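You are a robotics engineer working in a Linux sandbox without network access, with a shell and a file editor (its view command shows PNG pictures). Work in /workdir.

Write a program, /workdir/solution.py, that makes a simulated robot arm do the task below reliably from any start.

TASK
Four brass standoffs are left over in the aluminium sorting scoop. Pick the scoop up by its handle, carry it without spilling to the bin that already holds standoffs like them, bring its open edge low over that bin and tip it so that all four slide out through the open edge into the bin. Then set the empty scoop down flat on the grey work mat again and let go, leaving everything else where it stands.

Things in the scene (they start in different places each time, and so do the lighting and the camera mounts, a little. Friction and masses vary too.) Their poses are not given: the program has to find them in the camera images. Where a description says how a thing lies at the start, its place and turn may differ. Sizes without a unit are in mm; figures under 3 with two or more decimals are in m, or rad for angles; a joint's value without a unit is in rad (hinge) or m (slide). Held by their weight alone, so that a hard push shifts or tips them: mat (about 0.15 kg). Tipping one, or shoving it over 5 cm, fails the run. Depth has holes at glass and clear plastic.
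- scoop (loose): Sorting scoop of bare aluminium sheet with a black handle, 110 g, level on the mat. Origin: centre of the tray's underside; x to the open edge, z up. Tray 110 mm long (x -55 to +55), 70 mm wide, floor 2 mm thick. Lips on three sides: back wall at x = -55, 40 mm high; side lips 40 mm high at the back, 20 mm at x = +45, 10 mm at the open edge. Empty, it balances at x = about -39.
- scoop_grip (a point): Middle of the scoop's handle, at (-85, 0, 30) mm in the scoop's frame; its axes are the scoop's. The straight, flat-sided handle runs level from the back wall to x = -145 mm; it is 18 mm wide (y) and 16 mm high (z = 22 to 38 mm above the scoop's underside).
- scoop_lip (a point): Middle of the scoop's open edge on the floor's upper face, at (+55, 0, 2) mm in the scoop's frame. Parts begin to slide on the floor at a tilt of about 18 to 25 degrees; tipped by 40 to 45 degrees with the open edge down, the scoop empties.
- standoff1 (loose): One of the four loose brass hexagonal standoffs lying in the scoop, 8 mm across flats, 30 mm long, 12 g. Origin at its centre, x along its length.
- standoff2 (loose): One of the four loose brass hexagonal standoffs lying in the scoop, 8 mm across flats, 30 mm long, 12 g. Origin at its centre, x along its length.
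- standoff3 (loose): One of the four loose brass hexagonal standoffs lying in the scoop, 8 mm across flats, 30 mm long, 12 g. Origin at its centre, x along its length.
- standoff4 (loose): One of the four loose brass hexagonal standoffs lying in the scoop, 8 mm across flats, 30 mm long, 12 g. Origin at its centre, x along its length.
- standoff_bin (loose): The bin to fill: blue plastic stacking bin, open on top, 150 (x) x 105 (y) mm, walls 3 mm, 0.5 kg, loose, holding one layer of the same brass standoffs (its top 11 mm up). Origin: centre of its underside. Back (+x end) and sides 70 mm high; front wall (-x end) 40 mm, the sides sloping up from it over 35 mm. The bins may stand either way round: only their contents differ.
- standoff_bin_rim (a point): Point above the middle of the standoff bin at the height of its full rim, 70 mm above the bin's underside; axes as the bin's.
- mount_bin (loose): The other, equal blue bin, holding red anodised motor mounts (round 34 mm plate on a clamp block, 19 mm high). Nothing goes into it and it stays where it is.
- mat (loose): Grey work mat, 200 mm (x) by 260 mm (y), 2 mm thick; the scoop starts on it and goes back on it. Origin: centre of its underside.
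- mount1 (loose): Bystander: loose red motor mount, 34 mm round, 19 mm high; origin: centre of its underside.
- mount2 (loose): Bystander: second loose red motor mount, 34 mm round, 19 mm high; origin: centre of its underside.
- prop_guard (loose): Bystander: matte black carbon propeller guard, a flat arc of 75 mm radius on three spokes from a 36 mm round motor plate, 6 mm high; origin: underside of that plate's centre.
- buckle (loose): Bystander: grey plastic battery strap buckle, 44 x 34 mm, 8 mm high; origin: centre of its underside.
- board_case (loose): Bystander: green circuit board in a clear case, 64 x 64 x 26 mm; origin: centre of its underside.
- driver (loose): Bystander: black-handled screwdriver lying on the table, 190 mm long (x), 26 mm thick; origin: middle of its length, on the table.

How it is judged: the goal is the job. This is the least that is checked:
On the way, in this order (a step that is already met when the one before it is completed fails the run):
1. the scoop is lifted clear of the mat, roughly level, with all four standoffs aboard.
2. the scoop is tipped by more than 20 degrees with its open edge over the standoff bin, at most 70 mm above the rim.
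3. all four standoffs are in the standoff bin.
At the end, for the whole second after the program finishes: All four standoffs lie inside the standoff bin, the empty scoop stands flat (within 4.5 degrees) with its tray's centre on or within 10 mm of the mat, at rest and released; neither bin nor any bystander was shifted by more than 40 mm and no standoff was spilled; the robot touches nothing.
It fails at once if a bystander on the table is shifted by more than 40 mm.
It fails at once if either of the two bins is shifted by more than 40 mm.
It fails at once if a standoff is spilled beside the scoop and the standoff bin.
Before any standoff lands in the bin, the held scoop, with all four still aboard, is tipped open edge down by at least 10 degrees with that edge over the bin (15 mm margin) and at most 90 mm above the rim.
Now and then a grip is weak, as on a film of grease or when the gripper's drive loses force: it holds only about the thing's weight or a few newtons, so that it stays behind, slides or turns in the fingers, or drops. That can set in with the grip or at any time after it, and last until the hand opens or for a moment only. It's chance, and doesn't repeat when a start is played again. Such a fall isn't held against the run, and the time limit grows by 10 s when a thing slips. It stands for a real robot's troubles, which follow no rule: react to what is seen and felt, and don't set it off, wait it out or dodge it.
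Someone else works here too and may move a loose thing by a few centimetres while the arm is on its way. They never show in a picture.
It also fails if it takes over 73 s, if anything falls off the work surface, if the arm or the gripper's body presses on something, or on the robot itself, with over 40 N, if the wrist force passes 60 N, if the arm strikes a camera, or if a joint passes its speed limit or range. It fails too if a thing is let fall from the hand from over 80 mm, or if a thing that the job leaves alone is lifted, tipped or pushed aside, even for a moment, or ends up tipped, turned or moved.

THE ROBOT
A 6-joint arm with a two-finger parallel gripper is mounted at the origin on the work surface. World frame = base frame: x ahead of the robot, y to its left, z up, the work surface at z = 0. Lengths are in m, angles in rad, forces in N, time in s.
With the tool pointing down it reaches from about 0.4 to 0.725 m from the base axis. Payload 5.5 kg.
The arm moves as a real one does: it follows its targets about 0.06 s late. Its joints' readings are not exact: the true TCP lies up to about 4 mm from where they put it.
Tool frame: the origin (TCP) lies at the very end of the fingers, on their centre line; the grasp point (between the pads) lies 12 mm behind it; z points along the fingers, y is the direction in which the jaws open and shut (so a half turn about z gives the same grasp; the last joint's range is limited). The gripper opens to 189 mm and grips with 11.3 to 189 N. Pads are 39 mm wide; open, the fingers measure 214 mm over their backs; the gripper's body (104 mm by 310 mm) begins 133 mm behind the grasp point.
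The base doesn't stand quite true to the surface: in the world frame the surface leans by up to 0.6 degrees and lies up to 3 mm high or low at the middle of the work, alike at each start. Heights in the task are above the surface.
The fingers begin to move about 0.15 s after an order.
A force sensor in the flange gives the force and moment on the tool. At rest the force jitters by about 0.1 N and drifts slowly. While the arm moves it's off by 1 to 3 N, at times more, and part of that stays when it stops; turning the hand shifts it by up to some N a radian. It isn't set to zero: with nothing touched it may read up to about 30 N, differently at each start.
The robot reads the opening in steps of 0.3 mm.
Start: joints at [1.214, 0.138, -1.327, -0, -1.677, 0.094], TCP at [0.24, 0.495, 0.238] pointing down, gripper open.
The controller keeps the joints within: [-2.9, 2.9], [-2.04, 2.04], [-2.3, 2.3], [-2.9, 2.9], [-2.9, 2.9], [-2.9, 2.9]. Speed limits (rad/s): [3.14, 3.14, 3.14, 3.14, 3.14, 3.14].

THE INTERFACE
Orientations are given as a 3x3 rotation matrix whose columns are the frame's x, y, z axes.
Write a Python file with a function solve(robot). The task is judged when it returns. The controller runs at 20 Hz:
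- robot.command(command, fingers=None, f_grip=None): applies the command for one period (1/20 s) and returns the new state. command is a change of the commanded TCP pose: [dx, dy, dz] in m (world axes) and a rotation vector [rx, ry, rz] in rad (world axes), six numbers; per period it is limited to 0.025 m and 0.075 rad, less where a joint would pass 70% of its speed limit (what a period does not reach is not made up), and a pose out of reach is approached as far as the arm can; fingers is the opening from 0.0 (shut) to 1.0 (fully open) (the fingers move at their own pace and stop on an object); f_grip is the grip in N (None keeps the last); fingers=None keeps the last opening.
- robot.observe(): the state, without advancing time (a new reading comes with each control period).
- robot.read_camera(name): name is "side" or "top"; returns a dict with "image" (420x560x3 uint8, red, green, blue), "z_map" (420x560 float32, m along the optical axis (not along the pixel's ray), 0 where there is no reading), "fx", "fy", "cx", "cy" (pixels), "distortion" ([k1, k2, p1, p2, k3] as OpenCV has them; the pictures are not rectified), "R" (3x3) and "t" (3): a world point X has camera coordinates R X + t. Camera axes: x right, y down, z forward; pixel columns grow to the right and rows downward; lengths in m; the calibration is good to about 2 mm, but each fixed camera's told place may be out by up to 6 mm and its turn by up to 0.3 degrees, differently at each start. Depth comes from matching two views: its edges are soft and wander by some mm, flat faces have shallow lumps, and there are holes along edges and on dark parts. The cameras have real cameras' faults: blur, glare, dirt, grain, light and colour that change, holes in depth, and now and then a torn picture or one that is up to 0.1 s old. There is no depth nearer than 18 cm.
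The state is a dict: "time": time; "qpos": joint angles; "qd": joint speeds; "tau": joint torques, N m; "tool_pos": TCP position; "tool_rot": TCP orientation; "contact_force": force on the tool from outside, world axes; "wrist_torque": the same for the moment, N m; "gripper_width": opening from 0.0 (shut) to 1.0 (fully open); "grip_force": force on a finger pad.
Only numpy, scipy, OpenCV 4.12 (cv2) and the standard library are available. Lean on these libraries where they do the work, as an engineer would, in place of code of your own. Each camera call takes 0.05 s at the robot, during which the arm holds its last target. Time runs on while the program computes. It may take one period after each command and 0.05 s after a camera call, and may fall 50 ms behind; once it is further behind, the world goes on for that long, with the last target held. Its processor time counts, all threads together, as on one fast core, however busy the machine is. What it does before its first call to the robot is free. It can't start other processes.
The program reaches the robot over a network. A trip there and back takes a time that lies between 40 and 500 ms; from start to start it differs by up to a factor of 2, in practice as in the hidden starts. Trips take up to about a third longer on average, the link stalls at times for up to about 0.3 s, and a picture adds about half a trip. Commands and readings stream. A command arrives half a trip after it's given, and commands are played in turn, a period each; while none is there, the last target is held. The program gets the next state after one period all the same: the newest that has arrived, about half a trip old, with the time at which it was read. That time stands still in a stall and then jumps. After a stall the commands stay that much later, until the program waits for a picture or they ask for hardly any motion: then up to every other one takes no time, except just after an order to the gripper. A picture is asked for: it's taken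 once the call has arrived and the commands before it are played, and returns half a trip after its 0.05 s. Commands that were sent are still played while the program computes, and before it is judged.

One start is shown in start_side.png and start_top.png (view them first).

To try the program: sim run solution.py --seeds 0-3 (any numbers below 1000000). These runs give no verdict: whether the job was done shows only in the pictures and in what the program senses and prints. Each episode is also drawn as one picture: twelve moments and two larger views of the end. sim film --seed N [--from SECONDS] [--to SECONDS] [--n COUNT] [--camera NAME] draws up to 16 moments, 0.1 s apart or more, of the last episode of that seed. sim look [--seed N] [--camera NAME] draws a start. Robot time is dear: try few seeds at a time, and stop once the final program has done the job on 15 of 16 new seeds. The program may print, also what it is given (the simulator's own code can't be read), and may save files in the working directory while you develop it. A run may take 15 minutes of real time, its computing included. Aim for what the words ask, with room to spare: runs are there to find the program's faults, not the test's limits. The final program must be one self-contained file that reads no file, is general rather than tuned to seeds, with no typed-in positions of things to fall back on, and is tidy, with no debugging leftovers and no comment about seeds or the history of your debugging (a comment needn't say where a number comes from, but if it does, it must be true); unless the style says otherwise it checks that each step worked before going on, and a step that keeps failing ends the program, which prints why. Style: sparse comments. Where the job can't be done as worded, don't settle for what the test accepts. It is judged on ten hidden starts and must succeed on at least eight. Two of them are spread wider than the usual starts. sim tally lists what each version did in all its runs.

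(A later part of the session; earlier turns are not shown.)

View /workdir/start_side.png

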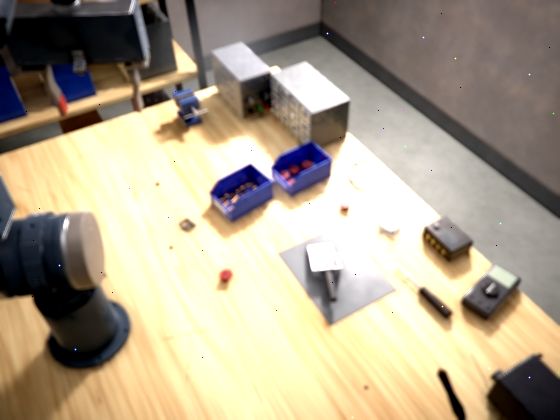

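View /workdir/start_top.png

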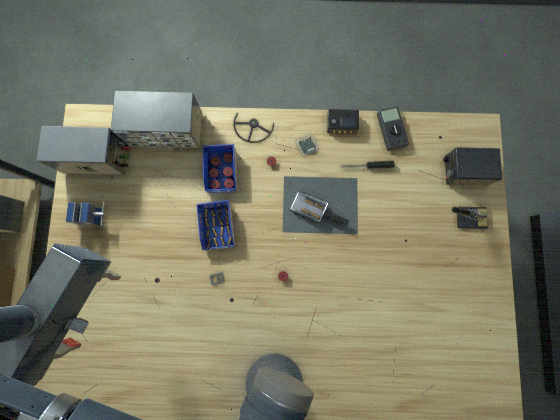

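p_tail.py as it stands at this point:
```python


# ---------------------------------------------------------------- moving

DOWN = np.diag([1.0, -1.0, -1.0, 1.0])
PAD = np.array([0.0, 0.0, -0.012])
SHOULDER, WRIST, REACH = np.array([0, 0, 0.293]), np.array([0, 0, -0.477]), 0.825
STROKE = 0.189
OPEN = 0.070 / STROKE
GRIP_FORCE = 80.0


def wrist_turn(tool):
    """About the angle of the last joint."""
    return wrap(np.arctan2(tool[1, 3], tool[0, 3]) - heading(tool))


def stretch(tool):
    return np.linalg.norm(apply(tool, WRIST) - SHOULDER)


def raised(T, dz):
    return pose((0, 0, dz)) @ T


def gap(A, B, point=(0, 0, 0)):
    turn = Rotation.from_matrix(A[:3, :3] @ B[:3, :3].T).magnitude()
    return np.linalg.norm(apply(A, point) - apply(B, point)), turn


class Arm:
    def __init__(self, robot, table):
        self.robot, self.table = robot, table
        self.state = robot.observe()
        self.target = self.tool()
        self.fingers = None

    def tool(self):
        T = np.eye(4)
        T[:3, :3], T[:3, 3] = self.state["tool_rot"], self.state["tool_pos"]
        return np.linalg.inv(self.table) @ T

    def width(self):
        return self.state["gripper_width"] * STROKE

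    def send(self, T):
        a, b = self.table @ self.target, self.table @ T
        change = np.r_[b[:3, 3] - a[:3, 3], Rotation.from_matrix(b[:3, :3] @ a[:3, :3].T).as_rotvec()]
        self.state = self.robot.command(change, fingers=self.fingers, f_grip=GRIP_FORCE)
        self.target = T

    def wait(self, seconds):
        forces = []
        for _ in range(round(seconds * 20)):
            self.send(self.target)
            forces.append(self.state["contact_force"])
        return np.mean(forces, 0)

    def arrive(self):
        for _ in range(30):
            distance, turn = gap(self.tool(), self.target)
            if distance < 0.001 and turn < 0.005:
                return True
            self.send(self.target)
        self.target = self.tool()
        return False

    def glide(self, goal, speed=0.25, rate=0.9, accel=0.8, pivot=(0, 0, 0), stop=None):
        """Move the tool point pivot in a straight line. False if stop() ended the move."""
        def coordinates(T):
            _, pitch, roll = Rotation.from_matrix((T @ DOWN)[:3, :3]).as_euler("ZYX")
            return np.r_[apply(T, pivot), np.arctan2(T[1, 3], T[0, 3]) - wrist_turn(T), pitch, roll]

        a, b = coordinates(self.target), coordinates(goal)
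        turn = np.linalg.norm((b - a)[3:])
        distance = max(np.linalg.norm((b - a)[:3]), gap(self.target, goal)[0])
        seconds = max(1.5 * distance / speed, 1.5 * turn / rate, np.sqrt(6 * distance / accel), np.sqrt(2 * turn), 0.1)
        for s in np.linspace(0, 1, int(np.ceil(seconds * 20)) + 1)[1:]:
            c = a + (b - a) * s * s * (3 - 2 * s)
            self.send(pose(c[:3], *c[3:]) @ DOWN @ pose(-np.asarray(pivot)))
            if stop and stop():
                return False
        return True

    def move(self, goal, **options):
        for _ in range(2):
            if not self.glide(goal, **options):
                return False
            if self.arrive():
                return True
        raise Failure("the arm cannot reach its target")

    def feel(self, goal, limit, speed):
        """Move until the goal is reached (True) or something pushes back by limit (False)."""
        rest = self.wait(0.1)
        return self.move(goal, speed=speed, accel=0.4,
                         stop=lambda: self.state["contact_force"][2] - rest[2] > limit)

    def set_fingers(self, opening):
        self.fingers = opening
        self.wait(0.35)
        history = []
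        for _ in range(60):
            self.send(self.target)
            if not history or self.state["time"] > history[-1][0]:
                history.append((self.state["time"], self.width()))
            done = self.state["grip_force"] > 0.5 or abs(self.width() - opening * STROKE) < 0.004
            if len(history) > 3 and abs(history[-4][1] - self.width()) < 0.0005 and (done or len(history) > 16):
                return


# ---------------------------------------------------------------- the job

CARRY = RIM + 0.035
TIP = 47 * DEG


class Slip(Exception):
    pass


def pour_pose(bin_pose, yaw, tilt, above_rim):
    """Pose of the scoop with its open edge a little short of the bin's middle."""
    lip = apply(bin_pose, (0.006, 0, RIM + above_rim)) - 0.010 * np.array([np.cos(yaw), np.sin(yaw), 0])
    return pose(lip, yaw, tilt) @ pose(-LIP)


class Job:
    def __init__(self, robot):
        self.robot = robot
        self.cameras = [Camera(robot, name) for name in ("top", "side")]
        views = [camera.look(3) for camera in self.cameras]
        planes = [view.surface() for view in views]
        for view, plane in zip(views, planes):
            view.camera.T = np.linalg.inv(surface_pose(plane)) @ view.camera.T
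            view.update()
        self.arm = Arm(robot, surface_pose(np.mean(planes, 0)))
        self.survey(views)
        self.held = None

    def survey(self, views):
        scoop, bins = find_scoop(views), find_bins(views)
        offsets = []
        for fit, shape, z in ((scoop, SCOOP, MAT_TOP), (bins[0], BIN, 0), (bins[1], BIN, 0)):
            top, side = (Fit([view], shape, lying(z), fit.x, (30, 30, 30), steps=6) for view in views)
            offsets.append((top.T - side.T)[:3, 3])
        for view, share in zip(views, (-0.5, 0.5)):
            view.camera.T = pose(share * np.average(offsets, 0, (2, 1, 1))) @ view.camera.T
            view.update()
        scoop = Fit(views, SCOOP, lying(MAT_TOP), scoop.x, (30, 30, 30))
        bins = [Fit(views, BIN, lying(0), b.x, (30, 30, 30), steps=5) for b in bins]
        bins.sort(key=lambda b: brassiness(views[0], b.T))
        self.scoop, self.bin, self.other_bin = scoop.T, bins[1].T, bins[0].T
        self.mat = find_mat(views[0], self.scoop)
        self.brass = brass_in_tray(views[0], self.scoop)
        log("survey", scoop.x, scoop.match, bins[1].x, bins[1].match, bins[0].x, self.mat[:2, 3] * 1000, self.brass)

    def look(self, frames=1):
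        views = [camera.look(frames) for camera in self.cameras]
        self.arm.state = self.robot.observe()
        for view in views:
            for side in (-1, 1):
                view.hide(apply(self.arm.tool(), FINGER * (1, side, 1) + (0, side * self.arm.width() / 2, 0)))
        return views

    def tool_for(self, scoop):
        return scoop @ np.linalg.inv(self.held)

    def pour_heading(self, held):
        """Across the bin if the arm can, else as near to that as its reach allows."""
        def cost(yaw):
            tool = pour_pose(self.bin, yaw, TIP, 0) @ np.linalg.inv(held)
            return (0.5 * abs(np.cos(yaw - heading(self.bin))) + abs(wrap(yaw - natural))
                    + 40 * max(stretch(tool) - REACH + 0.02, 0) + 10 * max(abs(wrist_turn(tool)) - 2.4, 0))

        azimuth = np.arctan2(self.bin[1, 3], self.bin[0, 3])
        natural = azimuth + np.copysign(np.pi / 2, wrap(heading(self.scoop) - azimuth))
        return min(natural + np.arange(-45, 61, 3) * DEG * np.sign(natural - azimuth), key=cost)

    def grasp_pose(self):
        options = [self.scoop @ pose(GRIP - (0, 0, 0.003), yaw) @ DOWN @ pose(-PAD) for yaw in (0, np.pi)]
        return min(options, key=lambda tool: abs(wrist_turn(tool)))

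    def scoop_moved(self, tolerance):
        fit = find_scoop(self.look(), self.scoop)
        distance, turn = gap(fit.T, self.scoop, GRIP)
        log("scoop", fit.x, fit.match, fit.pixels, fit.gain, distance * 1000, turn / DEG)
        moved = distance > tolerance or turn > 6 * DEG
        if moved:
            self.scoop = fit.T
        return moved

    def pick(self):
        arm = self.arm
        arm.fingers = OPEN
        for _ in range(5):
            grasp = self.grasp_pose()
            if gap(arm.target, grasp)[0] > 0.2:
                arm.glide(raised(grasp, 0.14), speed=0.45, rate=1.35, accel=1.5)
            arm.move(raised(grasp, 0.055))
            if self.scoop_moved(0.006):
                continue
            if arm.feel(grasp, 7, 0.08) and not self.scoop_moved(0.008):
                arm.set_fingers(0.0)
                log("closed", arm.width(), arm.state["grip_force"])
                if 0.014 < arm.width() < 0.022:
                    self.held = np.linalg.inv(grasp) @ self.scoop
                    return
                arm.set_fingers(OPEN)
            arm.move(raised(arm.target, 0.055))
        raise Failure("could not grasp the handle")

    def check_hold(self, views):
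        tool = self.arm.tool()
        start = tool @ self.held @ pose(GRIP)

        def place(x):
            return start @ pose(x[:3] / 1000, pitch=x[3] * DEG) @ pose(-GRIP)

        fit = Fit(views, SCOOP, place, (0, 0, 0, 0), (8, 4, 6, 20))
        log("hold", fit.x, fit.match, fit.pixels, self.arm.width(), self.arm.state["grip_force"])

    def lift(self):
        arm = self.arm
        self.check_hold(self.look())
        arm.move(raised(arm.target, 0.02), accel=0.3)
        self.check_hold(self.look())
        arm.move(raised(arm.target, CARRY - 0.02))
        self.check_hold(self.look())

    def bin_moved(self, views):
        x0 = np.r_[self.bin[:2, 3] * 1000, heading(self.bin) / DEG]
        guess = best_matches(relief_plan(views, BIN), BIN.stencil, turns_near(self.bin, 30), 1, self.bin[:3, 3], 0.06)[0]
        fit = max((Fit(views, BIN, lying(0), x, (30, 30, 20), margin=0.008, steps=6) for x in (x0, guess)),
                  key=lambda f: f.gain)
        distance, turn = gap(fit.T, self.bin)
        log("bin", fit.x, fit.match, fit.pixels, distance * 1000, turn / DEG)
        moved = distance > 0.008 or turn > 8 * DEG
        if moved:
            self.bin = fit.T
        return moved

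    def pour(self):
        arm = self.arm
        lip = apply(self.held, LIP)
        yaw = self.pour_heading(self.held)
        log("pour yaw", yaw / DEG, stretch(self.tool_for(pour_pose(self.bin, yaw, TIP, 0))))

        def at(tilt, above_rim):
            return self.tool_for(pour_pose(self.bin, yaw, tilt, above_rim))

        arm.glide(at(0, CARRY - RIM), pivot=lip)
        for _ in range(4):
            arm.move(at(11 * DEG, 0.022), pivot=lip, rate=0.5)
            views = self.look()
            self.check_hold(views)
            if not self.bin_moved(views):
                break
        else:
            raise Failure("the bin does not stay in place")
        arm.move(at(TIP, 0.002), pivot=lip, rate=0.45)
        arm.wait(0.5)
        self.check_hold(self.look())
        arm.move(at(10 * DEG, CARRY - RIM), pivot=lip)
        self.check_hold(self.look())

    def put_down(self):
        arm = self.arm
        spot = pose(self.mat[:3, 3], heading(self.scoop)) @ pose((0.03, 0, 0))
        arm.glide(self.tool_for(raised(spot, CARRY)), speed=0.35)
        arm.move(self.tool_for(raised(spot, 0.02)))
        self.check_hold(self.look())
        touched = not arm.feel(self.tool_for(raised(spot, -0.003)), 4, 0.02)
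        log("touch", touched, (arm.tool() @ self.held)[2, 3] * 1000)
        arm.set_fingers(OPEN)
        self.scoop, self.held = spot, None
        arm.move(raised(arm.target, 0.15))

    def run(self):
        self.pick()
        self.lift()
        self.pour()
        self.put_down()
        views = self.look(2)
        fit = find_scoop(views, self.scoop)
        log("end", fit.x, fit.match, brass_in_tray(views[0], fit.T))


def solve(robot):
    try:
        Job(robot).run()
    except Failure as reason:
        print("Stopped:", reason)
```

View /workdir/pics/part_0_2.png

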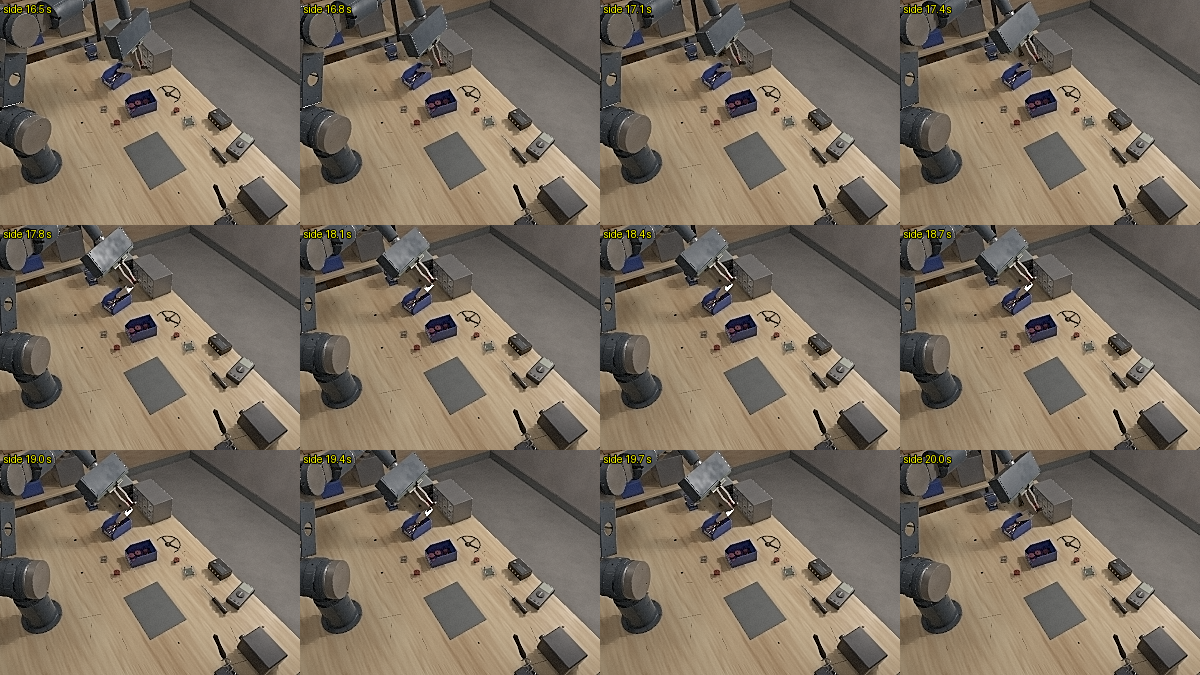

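```bash
cd /workdir; python3 - <<'E'
s=open('p_tail.py').read()
a=s.index('# ---------------------------------------------------------------- the job')
head=s[:a]
head=head.replace("GRIP_FORCE = 80.0","LIGHT, FIRM, HARD = 12.0, 60.0, 180.0")
head=head.replace("        self.fingers = None\n","        self.fingers, self.force = None, FIRM\n").replace("f_grip=GRIP_FORCE","f_grip=self.force")
b=head.index("    def feel(")
head=head[:b]+'''    def feel(self, goal, limit, speed, pivot=(0, 0, 0)):
        """Move to the goal (True), or stop where something pushes up by more than limit (False)."""
        rest = self.wait(0.1)
        if self.move(goal, speed=speed, accel=0.4, pivot=pivot,
                     stop=lambda: self.state["contact_force"][2] - rest[2] > limit):
            return True
        self.glide(self.tool(), accel=2.0)
        return False

    def set_fingers(self, opening):
        """Open or shut the fingers gently and wait until they stand still."""
        start = self.state["gripper_width"]
        for self.fingers in np.linspace(start, opening, 2 + int(abs(opening - start) * STROKE / 0.007))[1:]:
            self.send(self.target)
        history = {}
        for _ in range(50):
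            self.send(self.target)
            history[self.state["time"]] = self.width()
            last = list(history.values())[-3:]
            done = self.state["grip_force"] > 0.5 if opening == 0 else abs(self.width() - opening * STROKE) < 0.004
            if len(last) == 3 and np.ptp(last) < 0.0007 and (done or len(history) > 12):
                return


'''
job='''# ---------------------------------------------------------------- the job

CARRY = RIM + 0.032
HANGING_CLEAR = RIM + 0.165
TIP = 47 * DEG


class Dropped(Exception):
    pass


def pour_pose(bin_pose, yaw, tilt, above_rim):
    """Pose of the scoop with its open edge a little short of the bin's middle."""
    lip = apply(bin_pose, (0.006, 0, RIM + above_rim)) - 0.010 * np.array([np.cos(yaw), np.sin(yaw), 0])
    return pose(lip, yaw, tilt) @ pose(-LIP)


def flat_coordinates(T):
    return np.r_[T[:2, 3] * 1000, heading(T) / DEG]


class Job:
    def __init__(self, robot):
        self.robot = robot
        self.cameras = [Camera(robot, name) for name in ("top", "side")]
        views = [camera.look(3) for camera in self.cameras]
        planes = [view.surface() for view in views]
        for view, plane in zip(views, planes):
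            view.camera.T = np.linalg.inv(surface_pose(plane)) @ view.camera.T
            view.update()
        self.arm = Arm(robot, surface_pose(np.mean(planes, 0)))
        self.survey(views)
        self.held = None
        self.slipped = False
        self.loaded = True
        self.pours = 0

    def survey(self, views):
        scoop, bins = find_scoop(views), find_bins(views)
        offsets = []
        for fit, shape, z in ((scoop, SCOOP, MAT_TOP), (bins[0], BIN, 0), (bins[1], BIN, 0)):
            top, side = (Fit([view], shape, lying(z), fit.x, (30, 30, 30), steps=6) for view in views)
            offsets.append((top.T - side.T)[:3, 3])
        for view, share in zip(views, (-0.5, 0.5)):
            view.camera.T = pose(share * np.average(offsets, 0, (2, 1, 1))) @ view.camera.T
            view.update()
        scoop = Fit(views, SCOOP, lying(MAT_TOP), scoop.x, (30, 30, 30))
        bins = [Fit(views, BIN, lying(0), b.x, (30, 30, 30), steps=5) for b in bins]
        bins.sort(key=lambda b: brassiness(views[0], b.T))
        self.scoop, self.bin = scoop.T, bins[1].T
        self.mat = find_mat(views[0], self.scoop)
        self.brass = brass_in_tray(views[0], self.scoop)
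        self.yaw = heading(self.scoop)
        log("survey", scoop.x, scoop.match, bins[1].x, bins[1].match, bins[0].x, self.mat[:2, 3] * 1000, self.brass)

    def look(self, frames=1):
        views = [camera.look(frames) for camera in self.cameras]
        self.arm.state = self.robot.observe()
        for view in views:
            for side in (-1, 1):
                view.hide(apply(self.arm.tool(), FINGER * (1, side, 1) + (0, side * self.arm.width() / 2, 0)))
        return views

    def inspect(self):
        """Take the empty hand out of the cameras' way and find the scoop."""
        arm = self.arm
        arm.glide(raised(arm.target, max(0.15 - arm.target[2, 3], 0.03)), speed=0.3, accel=1.2)
        azimuth = np.arctan2(self.scoop[1, 3], self.scoop[0, 3]) + 35 * DEG
        aside = pose(yaw=azimuth) @ pose((0.52, 0, 0.22), np.clip(-wrist_turn(arm.target), -2, 2)) @ DOWN
        arm.move(aside, speed=0.45, rate=1.3, accel=1.5)
        for near in (self.scoop, None, None):
            views = self.look(2)
            fit = find_scoop(views, near)
            log("inspect", fit.x, fit.match, fit.pixels, brass_in_tray(views[0], fit.T))
            if fit.match > 0.75:
                self.scoop = fit.T
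                self.loaded = brass_in_tray(views[0], fit.T) > self.brass / 8 or not self.pours
                return
        raise Failure("the scoop is not to be seen standing on the table")

    # picking up

    def grasp_pose(self):
        options = [self.scoop @ pose(GRIP - (0, 0, 0.003), yaw) @ DOWN @ pose(-PAD) for yaw in (0, np.pi)]
        return min(options, key=lambda tool: abs(wrist_turn(tool)))

    def scoop_in_place(self):
        for frames in (1, 2):
            fit = Fit(self.look(frames), SCOOP, lying(MAT_TOP), flat_coordinates(self.scoop), (10, 10, 5))
            distance, turn = gap(fit.T, self.scoop, GRIP)
            log("scoop", fit.x, fit.match, fit.pixels, distance * 1000, turn / DEG)
            if fit.match > 0.7 and distance < 0.007 and turn < 6 * DEG:
                return True
        return False

    def pick(self):
        arm = self.arm
        arm.fingers, arm.force = OPEN, FIRM
        for _ in range(4):
            grasp = self.grasp_pose()
            arm.glide(raised(grasp, 0.13), speed=0.45, rate=1.35, accel=1.5)
            arm.move(raised(grasp, 0.06), accel=1.2)
            if self.scoop_in_place() and arm.feel(grasp, 7, 0.08) and self.scoop_in_place():
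                arm.set_fingers(0.0)
                log("closed", arm.width() * 1000, arm.state["grip_force"])
                if 0.014 < arm.width() < 0.022:
                    self.held, self.slipped = np.linalg.inv(grasp) @ self.scoop, False
                    return
                arm.set_fingers(OPEN)
            self.inspect()
        raise Failure("could not grasp the handle")

    # holding

    def held_scoop(self):
        return self.arm.target @ self.held

    def tool_for(self, scoop):
        return scoop @ np.linalg.inv(self.held)

    def hold_changed(self, views=None):
        """See how the scoop sits in the fingers now. True if it has slid or turned."""
        for attempt in range(2):
            views = self.look() if views is None or attempt else views
            if self.arm.width() < 0.010:
                raise Dropped
            before = self.arm.tool() @ self.held

            def place(x):
                return before @ pose(GRIP + x[:3] / 1000, pitch=x[3] * DEG) @ pose(-GRIP)

            fit = Fit(views, SCOOP, place, (0, 0, 0, 0), (8, 4, 6, 20))
            log("hold", fit.x, fit.match, fit.pixels, self.arm.width() * 1000, self.arm.state["grip_force"])
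            if fit.match > 0.65 and (np.abs(fit.x) < (10, 15, 8, 5)).all():
                self.held = self.held @ pose((0, fit.x[1] / 1000, 0))
                return False
        self.arm.force, self.slipped = HARD, True
        turns = np.arange(10, 100, 12) - dip(before) / DEG
        fits = [Fit(views, SCOOP, place, (0, 0, 0, turn), (15, 3, 10, 20), steps=5) for turn in turns]
        fit = max(fits + [fit], key=lambda f: f.gain)
        fit = Fit(views, SCOOP, place, fit.x, (15, 3, 10, 20))
        log("SLIP", fit.x, fit.match, fit.pixels, dip(fit.T) / DEG, apply(fit.T, LIP) * 1000)
        self.held = np.linalg.inv(self.arm.tool()) @ fit.T
        return True

    def lift(self):
        """True if the scoop has come up with the hand."""
        self.arm.move(raised(self.arm.target, 0.025), accel=0.5)
        return not self.hold_changed()

    # pouring

    def pour_heading(self):
        """Across the bin and along the arm's swing, as far as the arm's reach allows."""
        def cost(yaw):
            tool = self.tool_for(pour_pose(self.bin, yaw, TIP, 0))
            return (1.5 * np.cos(yaw - heading(self.bin)) ** 2 + wrap(yaw - swing) ** 2
                    + 40 * max(stretch(tool) - REACH + 0.02, 0) + 10 * max(abs(wrist_turn(tool)) - 2.4, 0))

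        azimuth = np.arctan2(self.bin[1, 3], self.bin[0, 3])
        side = np.copysign(1, wrap(self.yaw - azimuth))
        swing = azimuth + side * np.pi / 2
        return min(swing + side * np.arange(-45, 61, 3) * DEG, key=cost)

    def bin_in_place(self, views):
        guess = best_matches(relief_plan(views, BIN), BIN.stencil, turns_near(self.bin, 30), 1, self.bin[:3, 3], 0.06)[0]
        guess[2] = (heading(self.bin) + wrap(2 * (guess[2] * DEG - heading(self.bin))) / 2) / DEG
        fit = max((Fit(views, BIN, lying(0), x, (30, 30, 20), margin=0.008, steps=6)
                   for x in (flat_coordinates(self.bin), guess)), key=lambda f: f.gain)
        distance, turn = gap(fit.T, self.bin)
        log("bin", fit.x, fit.match, fit.pixels, distance * 1000, turn / DEG)
        if fit.match < 0.6:
            return False
        self.bin = fit.T
        return distance < 0.008 and turn < 8 * DEG

    def pour(self):
        arm = self.arm
        yaw = self.pour_heading()
        log("pour yaw", yaw / DEG, stretch(self.tool_for(pour_pose(self.bin, yaw, TIP, 0))))

        def go(tilt, above_rim, **options):
            arm.move(self.tool_for(pour_pose(self.bin, yaw, tilt, above_rim)), pivot=apply(self.held, LIP), **options)

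        arm.glide(raised(arm.target, CARRY - self.held_scoop()[2, 3]), accel=1.2)
        go(0, CARRY - RIM, speed=0.4, accel=0.9)
        tilt = 0
        for _ in range(5):
            views = self.look()
            if self.hold_changed(views):
                tilt = dip(self.held_scoop())
            if self.bin_in_place(views) and tilt > 0:
                break
            tilt = max(tilt, 11 * DEG)
            go(tilt, 0.022, rate=0.5)
        else:
            raise Failure("cannot line the scoop up with the bin")
        self.pours += 1
        for _ in range(2):
            go(max(TIP, dip(self.held_scoop())), 0.002, rate=0.45)
            arm.wait(0.4)
            if not self.hold_changed() or dip(self.held_scoop()) > TIP - 4 * DEG:
                break
        self.loaded = False

    # putting down

    def upright(self, position, yaw):
        """Tool pose that holds the grip at position, leaning back against any droop of the scoop."""
        level = DOWN if self.held[0, 0] + self.held[0, 2] * 0 > 0 else pose(yaw=np.pi) @ DOWN
        return level

    def carry_back(self, spot):
        """Travel so high that the scoop would clear the bins even if it swung down."""
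        arm = self.arm
        grip = apply(self.held, GRIP)
        here = apply(arm.target, grip)
        if self.slipped:
            arm.glide(raised(arm.target, max(HANGING_CLEAR - here[2], 0)), speed=0.15)
        else:
            arm.glide(self.hand_pose(np.r_[here[:2], HANGING_CLEAR], heading(self.held_scoop())), pivot=grip)
        arm.move(self.hand_pose(np.r_[apply(spot, GRIP)[:2], HANGING_CLEAR], heading(spot)), speed=0.4, pivot=grip)
        self.hold_changed()

    def hand_pose(self, grip, yaw, lean=0.0):
        """Tool pose with the scoop's grip at a point, the scoop heading along yaw and the hand leaning forward."""
        forward = np.copysign(1, self.held[1, 1]) < 0
        turn = pose(grip, yaw, lean) @ pose(yaw=0 if forward else np.pi) @ DOWN
        return turn @ pose(-apply(self.held, GRIP))

    def lower(self, spot):
        """Bring the scoop to just above the spot, leaning the hand back against any droop."""
        for _ in range(3):
            droop = dip(self.hand_pose((0, 0, 0), 0) @ self.held)
            tool = self.hand_pose((0, 0, 0), heading(spot), -np.clip(droop, -10 * DEG, 25 * DEG))
            tool[:3, 3] += apply(spot, LIP) + (0, 0, 0.02) - apply(tool @ self.held, LIP)
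            self.arm.move(tool, pivot=apply(self.held, LIP), accel=0.6 if self.slipped else 1.0)
            if not self.hold_changed() or apply(self.held_scoop(), LIP)[2] < 0.012:
                return

    def set_down(self):
        """With a light grip, so that the scoop can give way in the fingers: open edge first, then the rest."""
        arm = self.arm
        arm.force = LIGHT
        scoop = self.held_scoop()
        lip = apply(scoop, LIP)
        spot = pose((lip[0], lip[1], MAT_TOP + LIP[2]), heading(scoop)) @ pose(-LIP)
        drooping = dip(scoop) > 4 * DEG
        arm.feel(raised(arm.target, MAT_TOP + LIP[2] - lip[2] + (-0.003 if drooping else 0.001)), 4, 0.03)
        if drooping:
            grip, lean = apply(self.held, GRIP), dip(scoop) - dip(self.hand_pose((0, 0, 0), 0) @ self.held)
            edge = apply(self.held_scoop(), LIP)
            for share in np.linspace(1, 0, 8 + int(dip(scoop) / DEG))[1:]:
                tilted = pose(edge, heading(spot), 2 * DEG + share * (dip(scoop) - 2 * DEG)) @ pose(-LIP)
                arm.send(self.hand_pose(apply(tilted, GRIP), heading(spot), share * lean))
            arm.arrive()
        log("down", drooping, (arm.tool() @ self.held)[2, 3] * 1000)
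        self.scoop = spot

    def on_mat(self):
        x, y, _ = apply(np.linalg.inv(self.mat), self.scoop[:3, 3])
        return abs(x) < 0.085 and abs(y) < 0.115

    def run(self):
        for _ in range(5):
            self.pick()
            try:
                if self.lift():
                    if self.loaded:
                        self.pour()
                    spot = pose(self.mat[:3, 3], self.yaw) @ pose((0.03, 0, 0))
                    self.carry_back(spot)
                    self.lower(spot)
                self.set_down()
            except Dropped:
                log("DROPPED")
                self.scoop = self.held_scoop()
            self.arm.set_fingers(OPEN)
            self.inspect()
            if not self.loaded and self.on_mat():
                return
            if self.loaded and self.pours >= 2:
                raise Failure("standoffs are still in the scoop after two pours")
        raise Failure("the scoop keeps slipping")


def solve(robot):
    try:
        Job(robot).run()
        print("Done: the scoop is empty and back on the mat.")
    except Failure as reason:
        print("Stopped:", reason)
'''
import re
job=job[:job.index("    def upright(")]+job[job.index("    def carry_back("):]
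open('p_tail.py','w').write(head+job)
E
cat p_head.py p_tail.py p_dev.py > dev.py; time sim run dev.py --seeds 4-11
```

```text
seed 4: ran (37.38 s, 0.64 s of it while the program computed)
  peaks (forces smoothed over 0.04 s; joint_speed as a share of its limit): {'wrist_N': 11.94, 'joint_speed': 0.36}
  printed:
      0.9 survey [ 509.6 -219.1  103.4] 0.944 [415.6  55.9  10.1] 0.895 [601.  228.6 347.3] [ 524. -260.] 0.2
      5.6 scoop [ 507.6 -219.1  104. ] 0.938 242 1.029 0.643
      7.1 scoop [ 506.6 -218.5  104.4] 0.964 223 1.806 0.991
      7.9 closed 17.699 59.994
      8.8 DROPPED
     12.6 inspect [ 503.7 -219.7  104. ] 0.967 1109 0.222
     15.2 scoop [ 504.8 -218.1  103.3] 0.79 267 1.341 0.689
     16.8 scoop [ 505.8 -221.2  103.9] 0.966 233 2.46 0.124
     17.6 closed 17.699 59.997
     18.5 hold [2.1 4.8 1.5 0.7] 0.91 456 17.699 60.001
     18.5 pour yaw 97.656 0.543
     21.3 hold [-0.4  1.3  3.6  3.6] 0.913 231 17.699 59.997
     21.3 bin [414.7  57.4  14.1] 0.811 417 1.813 3.985
     22.7 hold [ 3.4 -2.6 -2.5 -0.9] 0.883 506 17.699 59.999
     22.7 bin [414.   55.   12.4] 0.901 734 2.468 1.761
     25.5 hold [ 6.1 -1.3 -3.7 -2.4] 0.81 389 17.699 60.002
     28.8 hold [ 0.1  1.9 -0.1  1. ] 0.986 586 17.699 59.998
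     30.7 hold [-0.8  1.1  1.   0.7] 0.98 391 17.699 60.001
     31.8 down False 3.471
     35.9 inspect [ 518.7 -230.9  102.6] 0.925 1175 0.0
    Done: the scoop is empty and back on the mat.
    /workdir/data/r_524_15305.pk
seed 5: ran (28.47 s, 0.54 s of it while the program computed)
  peaks (forces smoothed over 0.04 s; joint_speed as a share of its limit): {'wrist_N': 8.11, 'joint_speed': 0.28}
  printed:
      1.3 survey [ 577.8 -123.4   85.2] 0.903 [533.7 194.7  19.2] 0.895 [541.4 379.1   5.8] [ 584. -156.] 0.192
      6.1 scoop [ 579.1 -120.7   84.5] 0.888 466 2.836 0.65
      7.7 scoop [ 577.  -122.4   84.9] 0.837 386 1.538 0.271
      8.5 closed 17.699 59.988
      9.8 hold [1.4 0.3 0.6 0.8] 0.936 591 17.699 59.986
      9.8 pour yaw 110.043 0.663
     12.3 hold [3.8 1.8 0.5 2.7] 0.877 326 17.699 59.988
     12.3 bin [536.2 193.7  19.9] 0.873 1135 2.626 0.678
     13.8 hold [ 1.5 -1.8 -2.2 -1.6] 0.845 852 17.699 59.989
     13.8 bin [533.9 193.3  20.5] 0.88 1364 2.311 0.6
     16.8 hold [ 7.3 -3.  -1.3  0.6] 0.852 480 17.699 60.001
     20.2 hold [1.2 4.1 1.2 0.2] 0.976 789 17.699 59.997
     22.0 hold [ 0.2 -0.5 -1.3  0.7] 0.953 578 17.699 59.999
     23.1 down False 3.732
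     27.1 inspect [ 588.3 -127.8   84.5] 0.913 1107 0.0
    Done: the scoop is empty and back on the mat.
    /workdir/data/r_584_15306.pk
seed 6: ran (28.57 s, 0.66 s of it while the program computed)
  peaks (forces smoothed over 0.04 s; joint_speed as a share of its limit): {'wrist_N': 12.29, 'joint_speed': 0.32}
  printed:
      1.2 survey [ 541.2 -144.3   98.8] 0.969 [519.8 246.6   5.7] 0.883 [553.2  92.    3.6] [ 548. -188.] 0.189
      5.8 scoop [ 542.2 -146.2   98. ] 0.837 368 2.127 0.785
      7.4 scoop [ 544.8 -145.6   96.7] 0.968 187 1.831 2.083
      8.1 closed 17.699 59.965
      9.0 hold [-0.5 -1.7 -1.3  0.4] 0.94 403 17.699 59.961
      9.0 pour yaw 103.382 0.71
     11.8 hold [-3.2 -2.7 -1.3 -0.6] 0.816 490 17.699 59.962
     11.8 bin [519.1 246.1   5.8] 0.876 964 0.874 0.132
     13.3 hold [ 7.1 -2.3 -6.8 -3.8] 0.795 419 17.699 59.964
     13.3 bin [519.6 247.4   5.9] 0.865 1456 1.449 0.051
     16.4 hold [ 6.   4.1 -1.5 -0.5] 0.822 416 17.699 60.001
     20.0 hold [ 1.8  0.8 -0.1  0.7] 0.975 646 17.699 60.001
     22.1 hold [ 0.9 -0.7 -1.8  0.1] 0.98 446 17.699 59.999
     23.3 down False 3.585
     27.2 inspect [ 543.6 -158.7   98.8] 0.928 1118 0.0
    Done: the scoop is empty and back on the mat.
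    /workdir/data/r_548_15309.pk
seed 7: ran (28.62 s, 0.75 s of it while the program computed)
  peaks (forces smoothed over 0.04 s; joint_speed as a share of its limit): {'wrist_N': 12.25, 'joint_speed': 0.31}
  printed:
      0.9 survey [ 495.6 -205.6   68. ] 0.963 [491.4 386.4   3.3] 0.928 [539.4  69.3 355.1] [ 508. -240.] 0.187
      6.1 scoop [ 495.8 -206.6   68. ] 0.957 586 1.033 0.042
      7.6 scoop [ 500.6 -209.7   64.7] 0.973 482 2.069 3.304
      8.4 closed 17.699 59.935
      9.3 hold [-0.7  1.   1.1  0.5] 0.976 749 17.699 59.925
      9.3 pour yaw 107.178 0.786
     12.6 hold [ 4.4  2.2 -5.6 -1.5] 0.917 551 17.699 59.93
     12.6 bin [488.5 383.   -1.4] 0.903 983 4.498 4.774
     13.6 hold [ 9.  -1.2 -6.8 -3.6] 0.799 498 17.699 59.928
     13.6 bin [493.5 386.6   3.1] 0.915 1151 6.181 4.493
     16.5 hold [7.9 2.1 1.6 2.4] 0.825 486 17.699 59.999
     20.5 hold [ 0.7 -1.7 -0.   0. ] 0.938 967 17.699 59.999
     22.4 hold [ 3.2 -1.9  0.3 -0.1] 0.968 773 17.699 60.003
     23.5 down False 3.473
     27.2 inspect [ 519.9 -212.5   68.2] 0.961 1050 0.0
    Done: the scoop is empty and back on the mat.
    /workdir/data/r_508_15310.pk
seed 8: ran (27.85 s, 0.61 s of it while the program computed)
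  peaks (forces smoothed over 0.04 s; joint_speed as a share of its limit): {'wrist_N': 9.23, 'joint_speed': 0.35}
  printed:
      1.1 survey [ 501.8 -235.5   86.1] 0.943 [484.5   3.4   6.8] 0.923 [549.1 279.7   4.6] [ 488. -280.] 0.189
      6.1 scoop [ 499.7 -235.5   87.6] 0.923 519 0.244 1.43
      7.7 scoop [ 501.8 -235.5   86.1] 0.908 403 0.001 0.0
      8.5 closed 17.699 59.985
      9.6 hold [-1.   1.   2.1  1. ] 0.948 886 17.699 59.983
      9.6 pour yaw 93.407 0.582
     11.9 hold [0.5 1.4 3.1 2.8] 0.9 452 17.699 59.984
     11.9 bin [484.8   5.2   5.9] 0.896 537 1.814 0.916
     13.1 hold [ 3.  -2.  -3.5 -0.6] 0.862 458 17.699 59.986
     13.1 bin [485.4   3.8   7.9] 0.875 618 1.537 1.943
     16.1 hold [ 7.4 -0.2 -6.9 -0.2] 0.895 438 17.699 59.998
     19.4 hold [1.1 2.4 4.1 2.7] 0.944 1187 17.699 60.001
     21.3 hold [ 0.7 -1.8  0.2  0.6] 0.942 938 17.699 60.001
     22.4 down False 3.641
     26.4 inspect [ 491.9 -250.    85.9] 0.935 1138 0.0
    Done: the scoop is empty and back on the mat.
    /workdir/data/r_488_19969.pk
seed 9: ran (27.63 s, 0.81 s of it while the program computed)
  peaks (forces smoothed over 0.04 s; joint_speed as a share of its limit): {'wrist_N': 12.6, 'joint_speed': 0.33}
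  printed:
      0.9 survey [ 515.8 -134.8  106.1] 0.93 [695.2 123.5  16.8] 0.885 [556.3 276.6   9.7] [ 504. -176.] 0.164
      5.5 scoop [ 517.7 -134.2  104.1] 0.836 286 1.117 1.964
      7.0 scoop [ 513.1 -135.8  107.1] 0.812 245 1.26 1.063
      7.8 closed 17.699 59.959
      8.7 hold [-1.1 -2.2 -2.1 -0.2] 0.938 368 17.699 59.959
      8.7 pour yaw 103.075 0.771
     11.6 hold [-2.   2.1  0.7  2.9] 0.866 292 17.699 59.958
     11.6 bin [698.  124.9  17.5] 0.875 1267 3.194 0.754
     12.7 hold [ 0.9 -0.  -0.9  0.3] 0.881 898 17.699 59.958
     12.7 bin [695.6 122.9  16.6] 0.894 1333 3.147 0.905
     16.0 hold [ 1.2 -3.5 -1.1  0.1] 0.882 527 17.699 59.999
     19.6 hold [-0.5  3.  -1.4 -0.4] 0.957 489 17.699 60.004
     21.3 hold [ 2.  -3.1 -2.5 -1.1] 0.955 399 17.699 60.001
     22.4 down False 3.48
     26.2 inspect [ 497.2 -146.9  105.6] 0.906 1149 0.0
    Done: the scoop is empty and back on the mat.
    /workdir/data/r_504_20009.pk
seed 10: ran (26.82 s, 0.61 s of it while the program computed)
  peaks (forces smoothed over 0.04 s; joint_speed as a share of its limit): {'wrist_N': 5.02, 'joint_speed': 0.29}
  printed:
      0.9 survey [ 614.8 -108.2   99. ] 0.911 [638.8 226.7 348.1] 0.826 [595.4  85.1 350.6] [ 628. -148.] 0.21
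      5.4 scoop [ 615.5 -108.5   98.5] 0.889 296 0.435 0.504
      7.2 scoop [ 617.5 -110.2   98.3] 0.782 206 2.688 0.721
      7.9 closed 17.699 59.983
      8.8 hold [ 0.2 -1.7 -5.9 -2. ] 0.9 402 17.699 59.983
      8.8 pour yaw 97.542 0.802
     11.4 hold [-0.2  1.9 -0.2 -0.4] 0.879 381 17.699 59.986
     11.4 bin [625.3 184.3 -20.9] 0.539 1031 44.485 9.077
     12.4 hold [ 7.7 -3.5 -2.8 -2.4] 0.82 438 17.699 59.984
     12.4 bin [641.4 225.1 -11.8] 0.675 1262 3.052 0.04
     15.4 hold [0.5 2.7 1.3 1.6] 0.819 431 17.699 59.998
     18.8 hold [-1.6  1.8 -1.9  0.6] 0.967 547 17.699 59.999
     20.5 hold [-1.2 -3.5 -0.3  0.9] 0.968 343 17.699 59.998
     21.6 down False 3.469
     25.4 inspect [ 622.8 -119.2   99.3] 0.87 1158 0.0
    Done: the scoop is empty and back on the mat.
    /workdir/data/r_628_20236.pk
seed 11: ran (29.95 s, 0.64 s of it while the program computed)
  peaks (forces smoothed over 0.04 s; joint_speed as a share of its limit): {'wrist_N': 12.41, 'joint_speed': 0.41}
  printed:
      1.3 survey [ 378.9 -290.5   70.2] 0.962 [641.1 -40.7 351.4] 0.935 [552.5 248.3 341.1] [ 396. -324.] 0.137
      6.7 scoop [ 377.2 -288.7   72.1] 0.944 732 1.413 1.877
      8.4 scoop [ 378.1 -289.5   71.2] 0.944 444 0.726 0.934
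      9.1 closed 17.699 59.98
     10.2 hold [-0.3  2.3  5.6  2.2] 0.979 1021 17.699 59.977
     10.2 pour yaw 83.366 0.741
     13.1 hold [ 3.6 -0.3 -0.3  0.5] 0.885 496 17.699 59.976
     13.1 bin [640.  -39.7 -10.3] 0.854 790 1.515 1.708
     14.5 hold [ 6.   0.8 -3.2 -1.3] 0.888 491 17.699 59.977
     14.5 bin [639.1 -40.1  -7.9] 0.934 832 0.996 2.363
     17.6 hold [ 2.1 -1.4 -4.6 -0.5] 0.924 526 17.699 60.001
     21.2 hold [2.  2.1 4.5 0.7] 0.855 1286 17.699 60.0
     23.0 hold [ 0.5 -0.5  6.6  3.2] 0.961 993 17.699 59.999
     24.1 down False 3.673
     28.5 inspect [ 409.1 -294.1   69.9] 0.948 1011 0.0
    Done: the scoop is empty and back on the mat.
    /workdir/data/r_396_23181.pk
seed 4 drawn, picture: /workdir/pics/film_23_4.png
seed 5 drawn, picture: /workdir/pics/film_23_5.png
seed 6 drawn, picture: /workdir/pics/film_23_6.png
seed 7 drawn, picture: /workdir/pics/film_23_7.png
seed 8 drawn, picture: /workdir/pics/film_23_8.png
seed 9 drawn, picture: /workdir/pics/film_23_9.png
seed 10 drawn, picture: /workdir/pics/film_23_10.png
seed 11 drawn, picture: /workdir/pics/film_23_11.png
8 run

real	6m28.493s
user	0m0.039s
sys	0m0.037s
```

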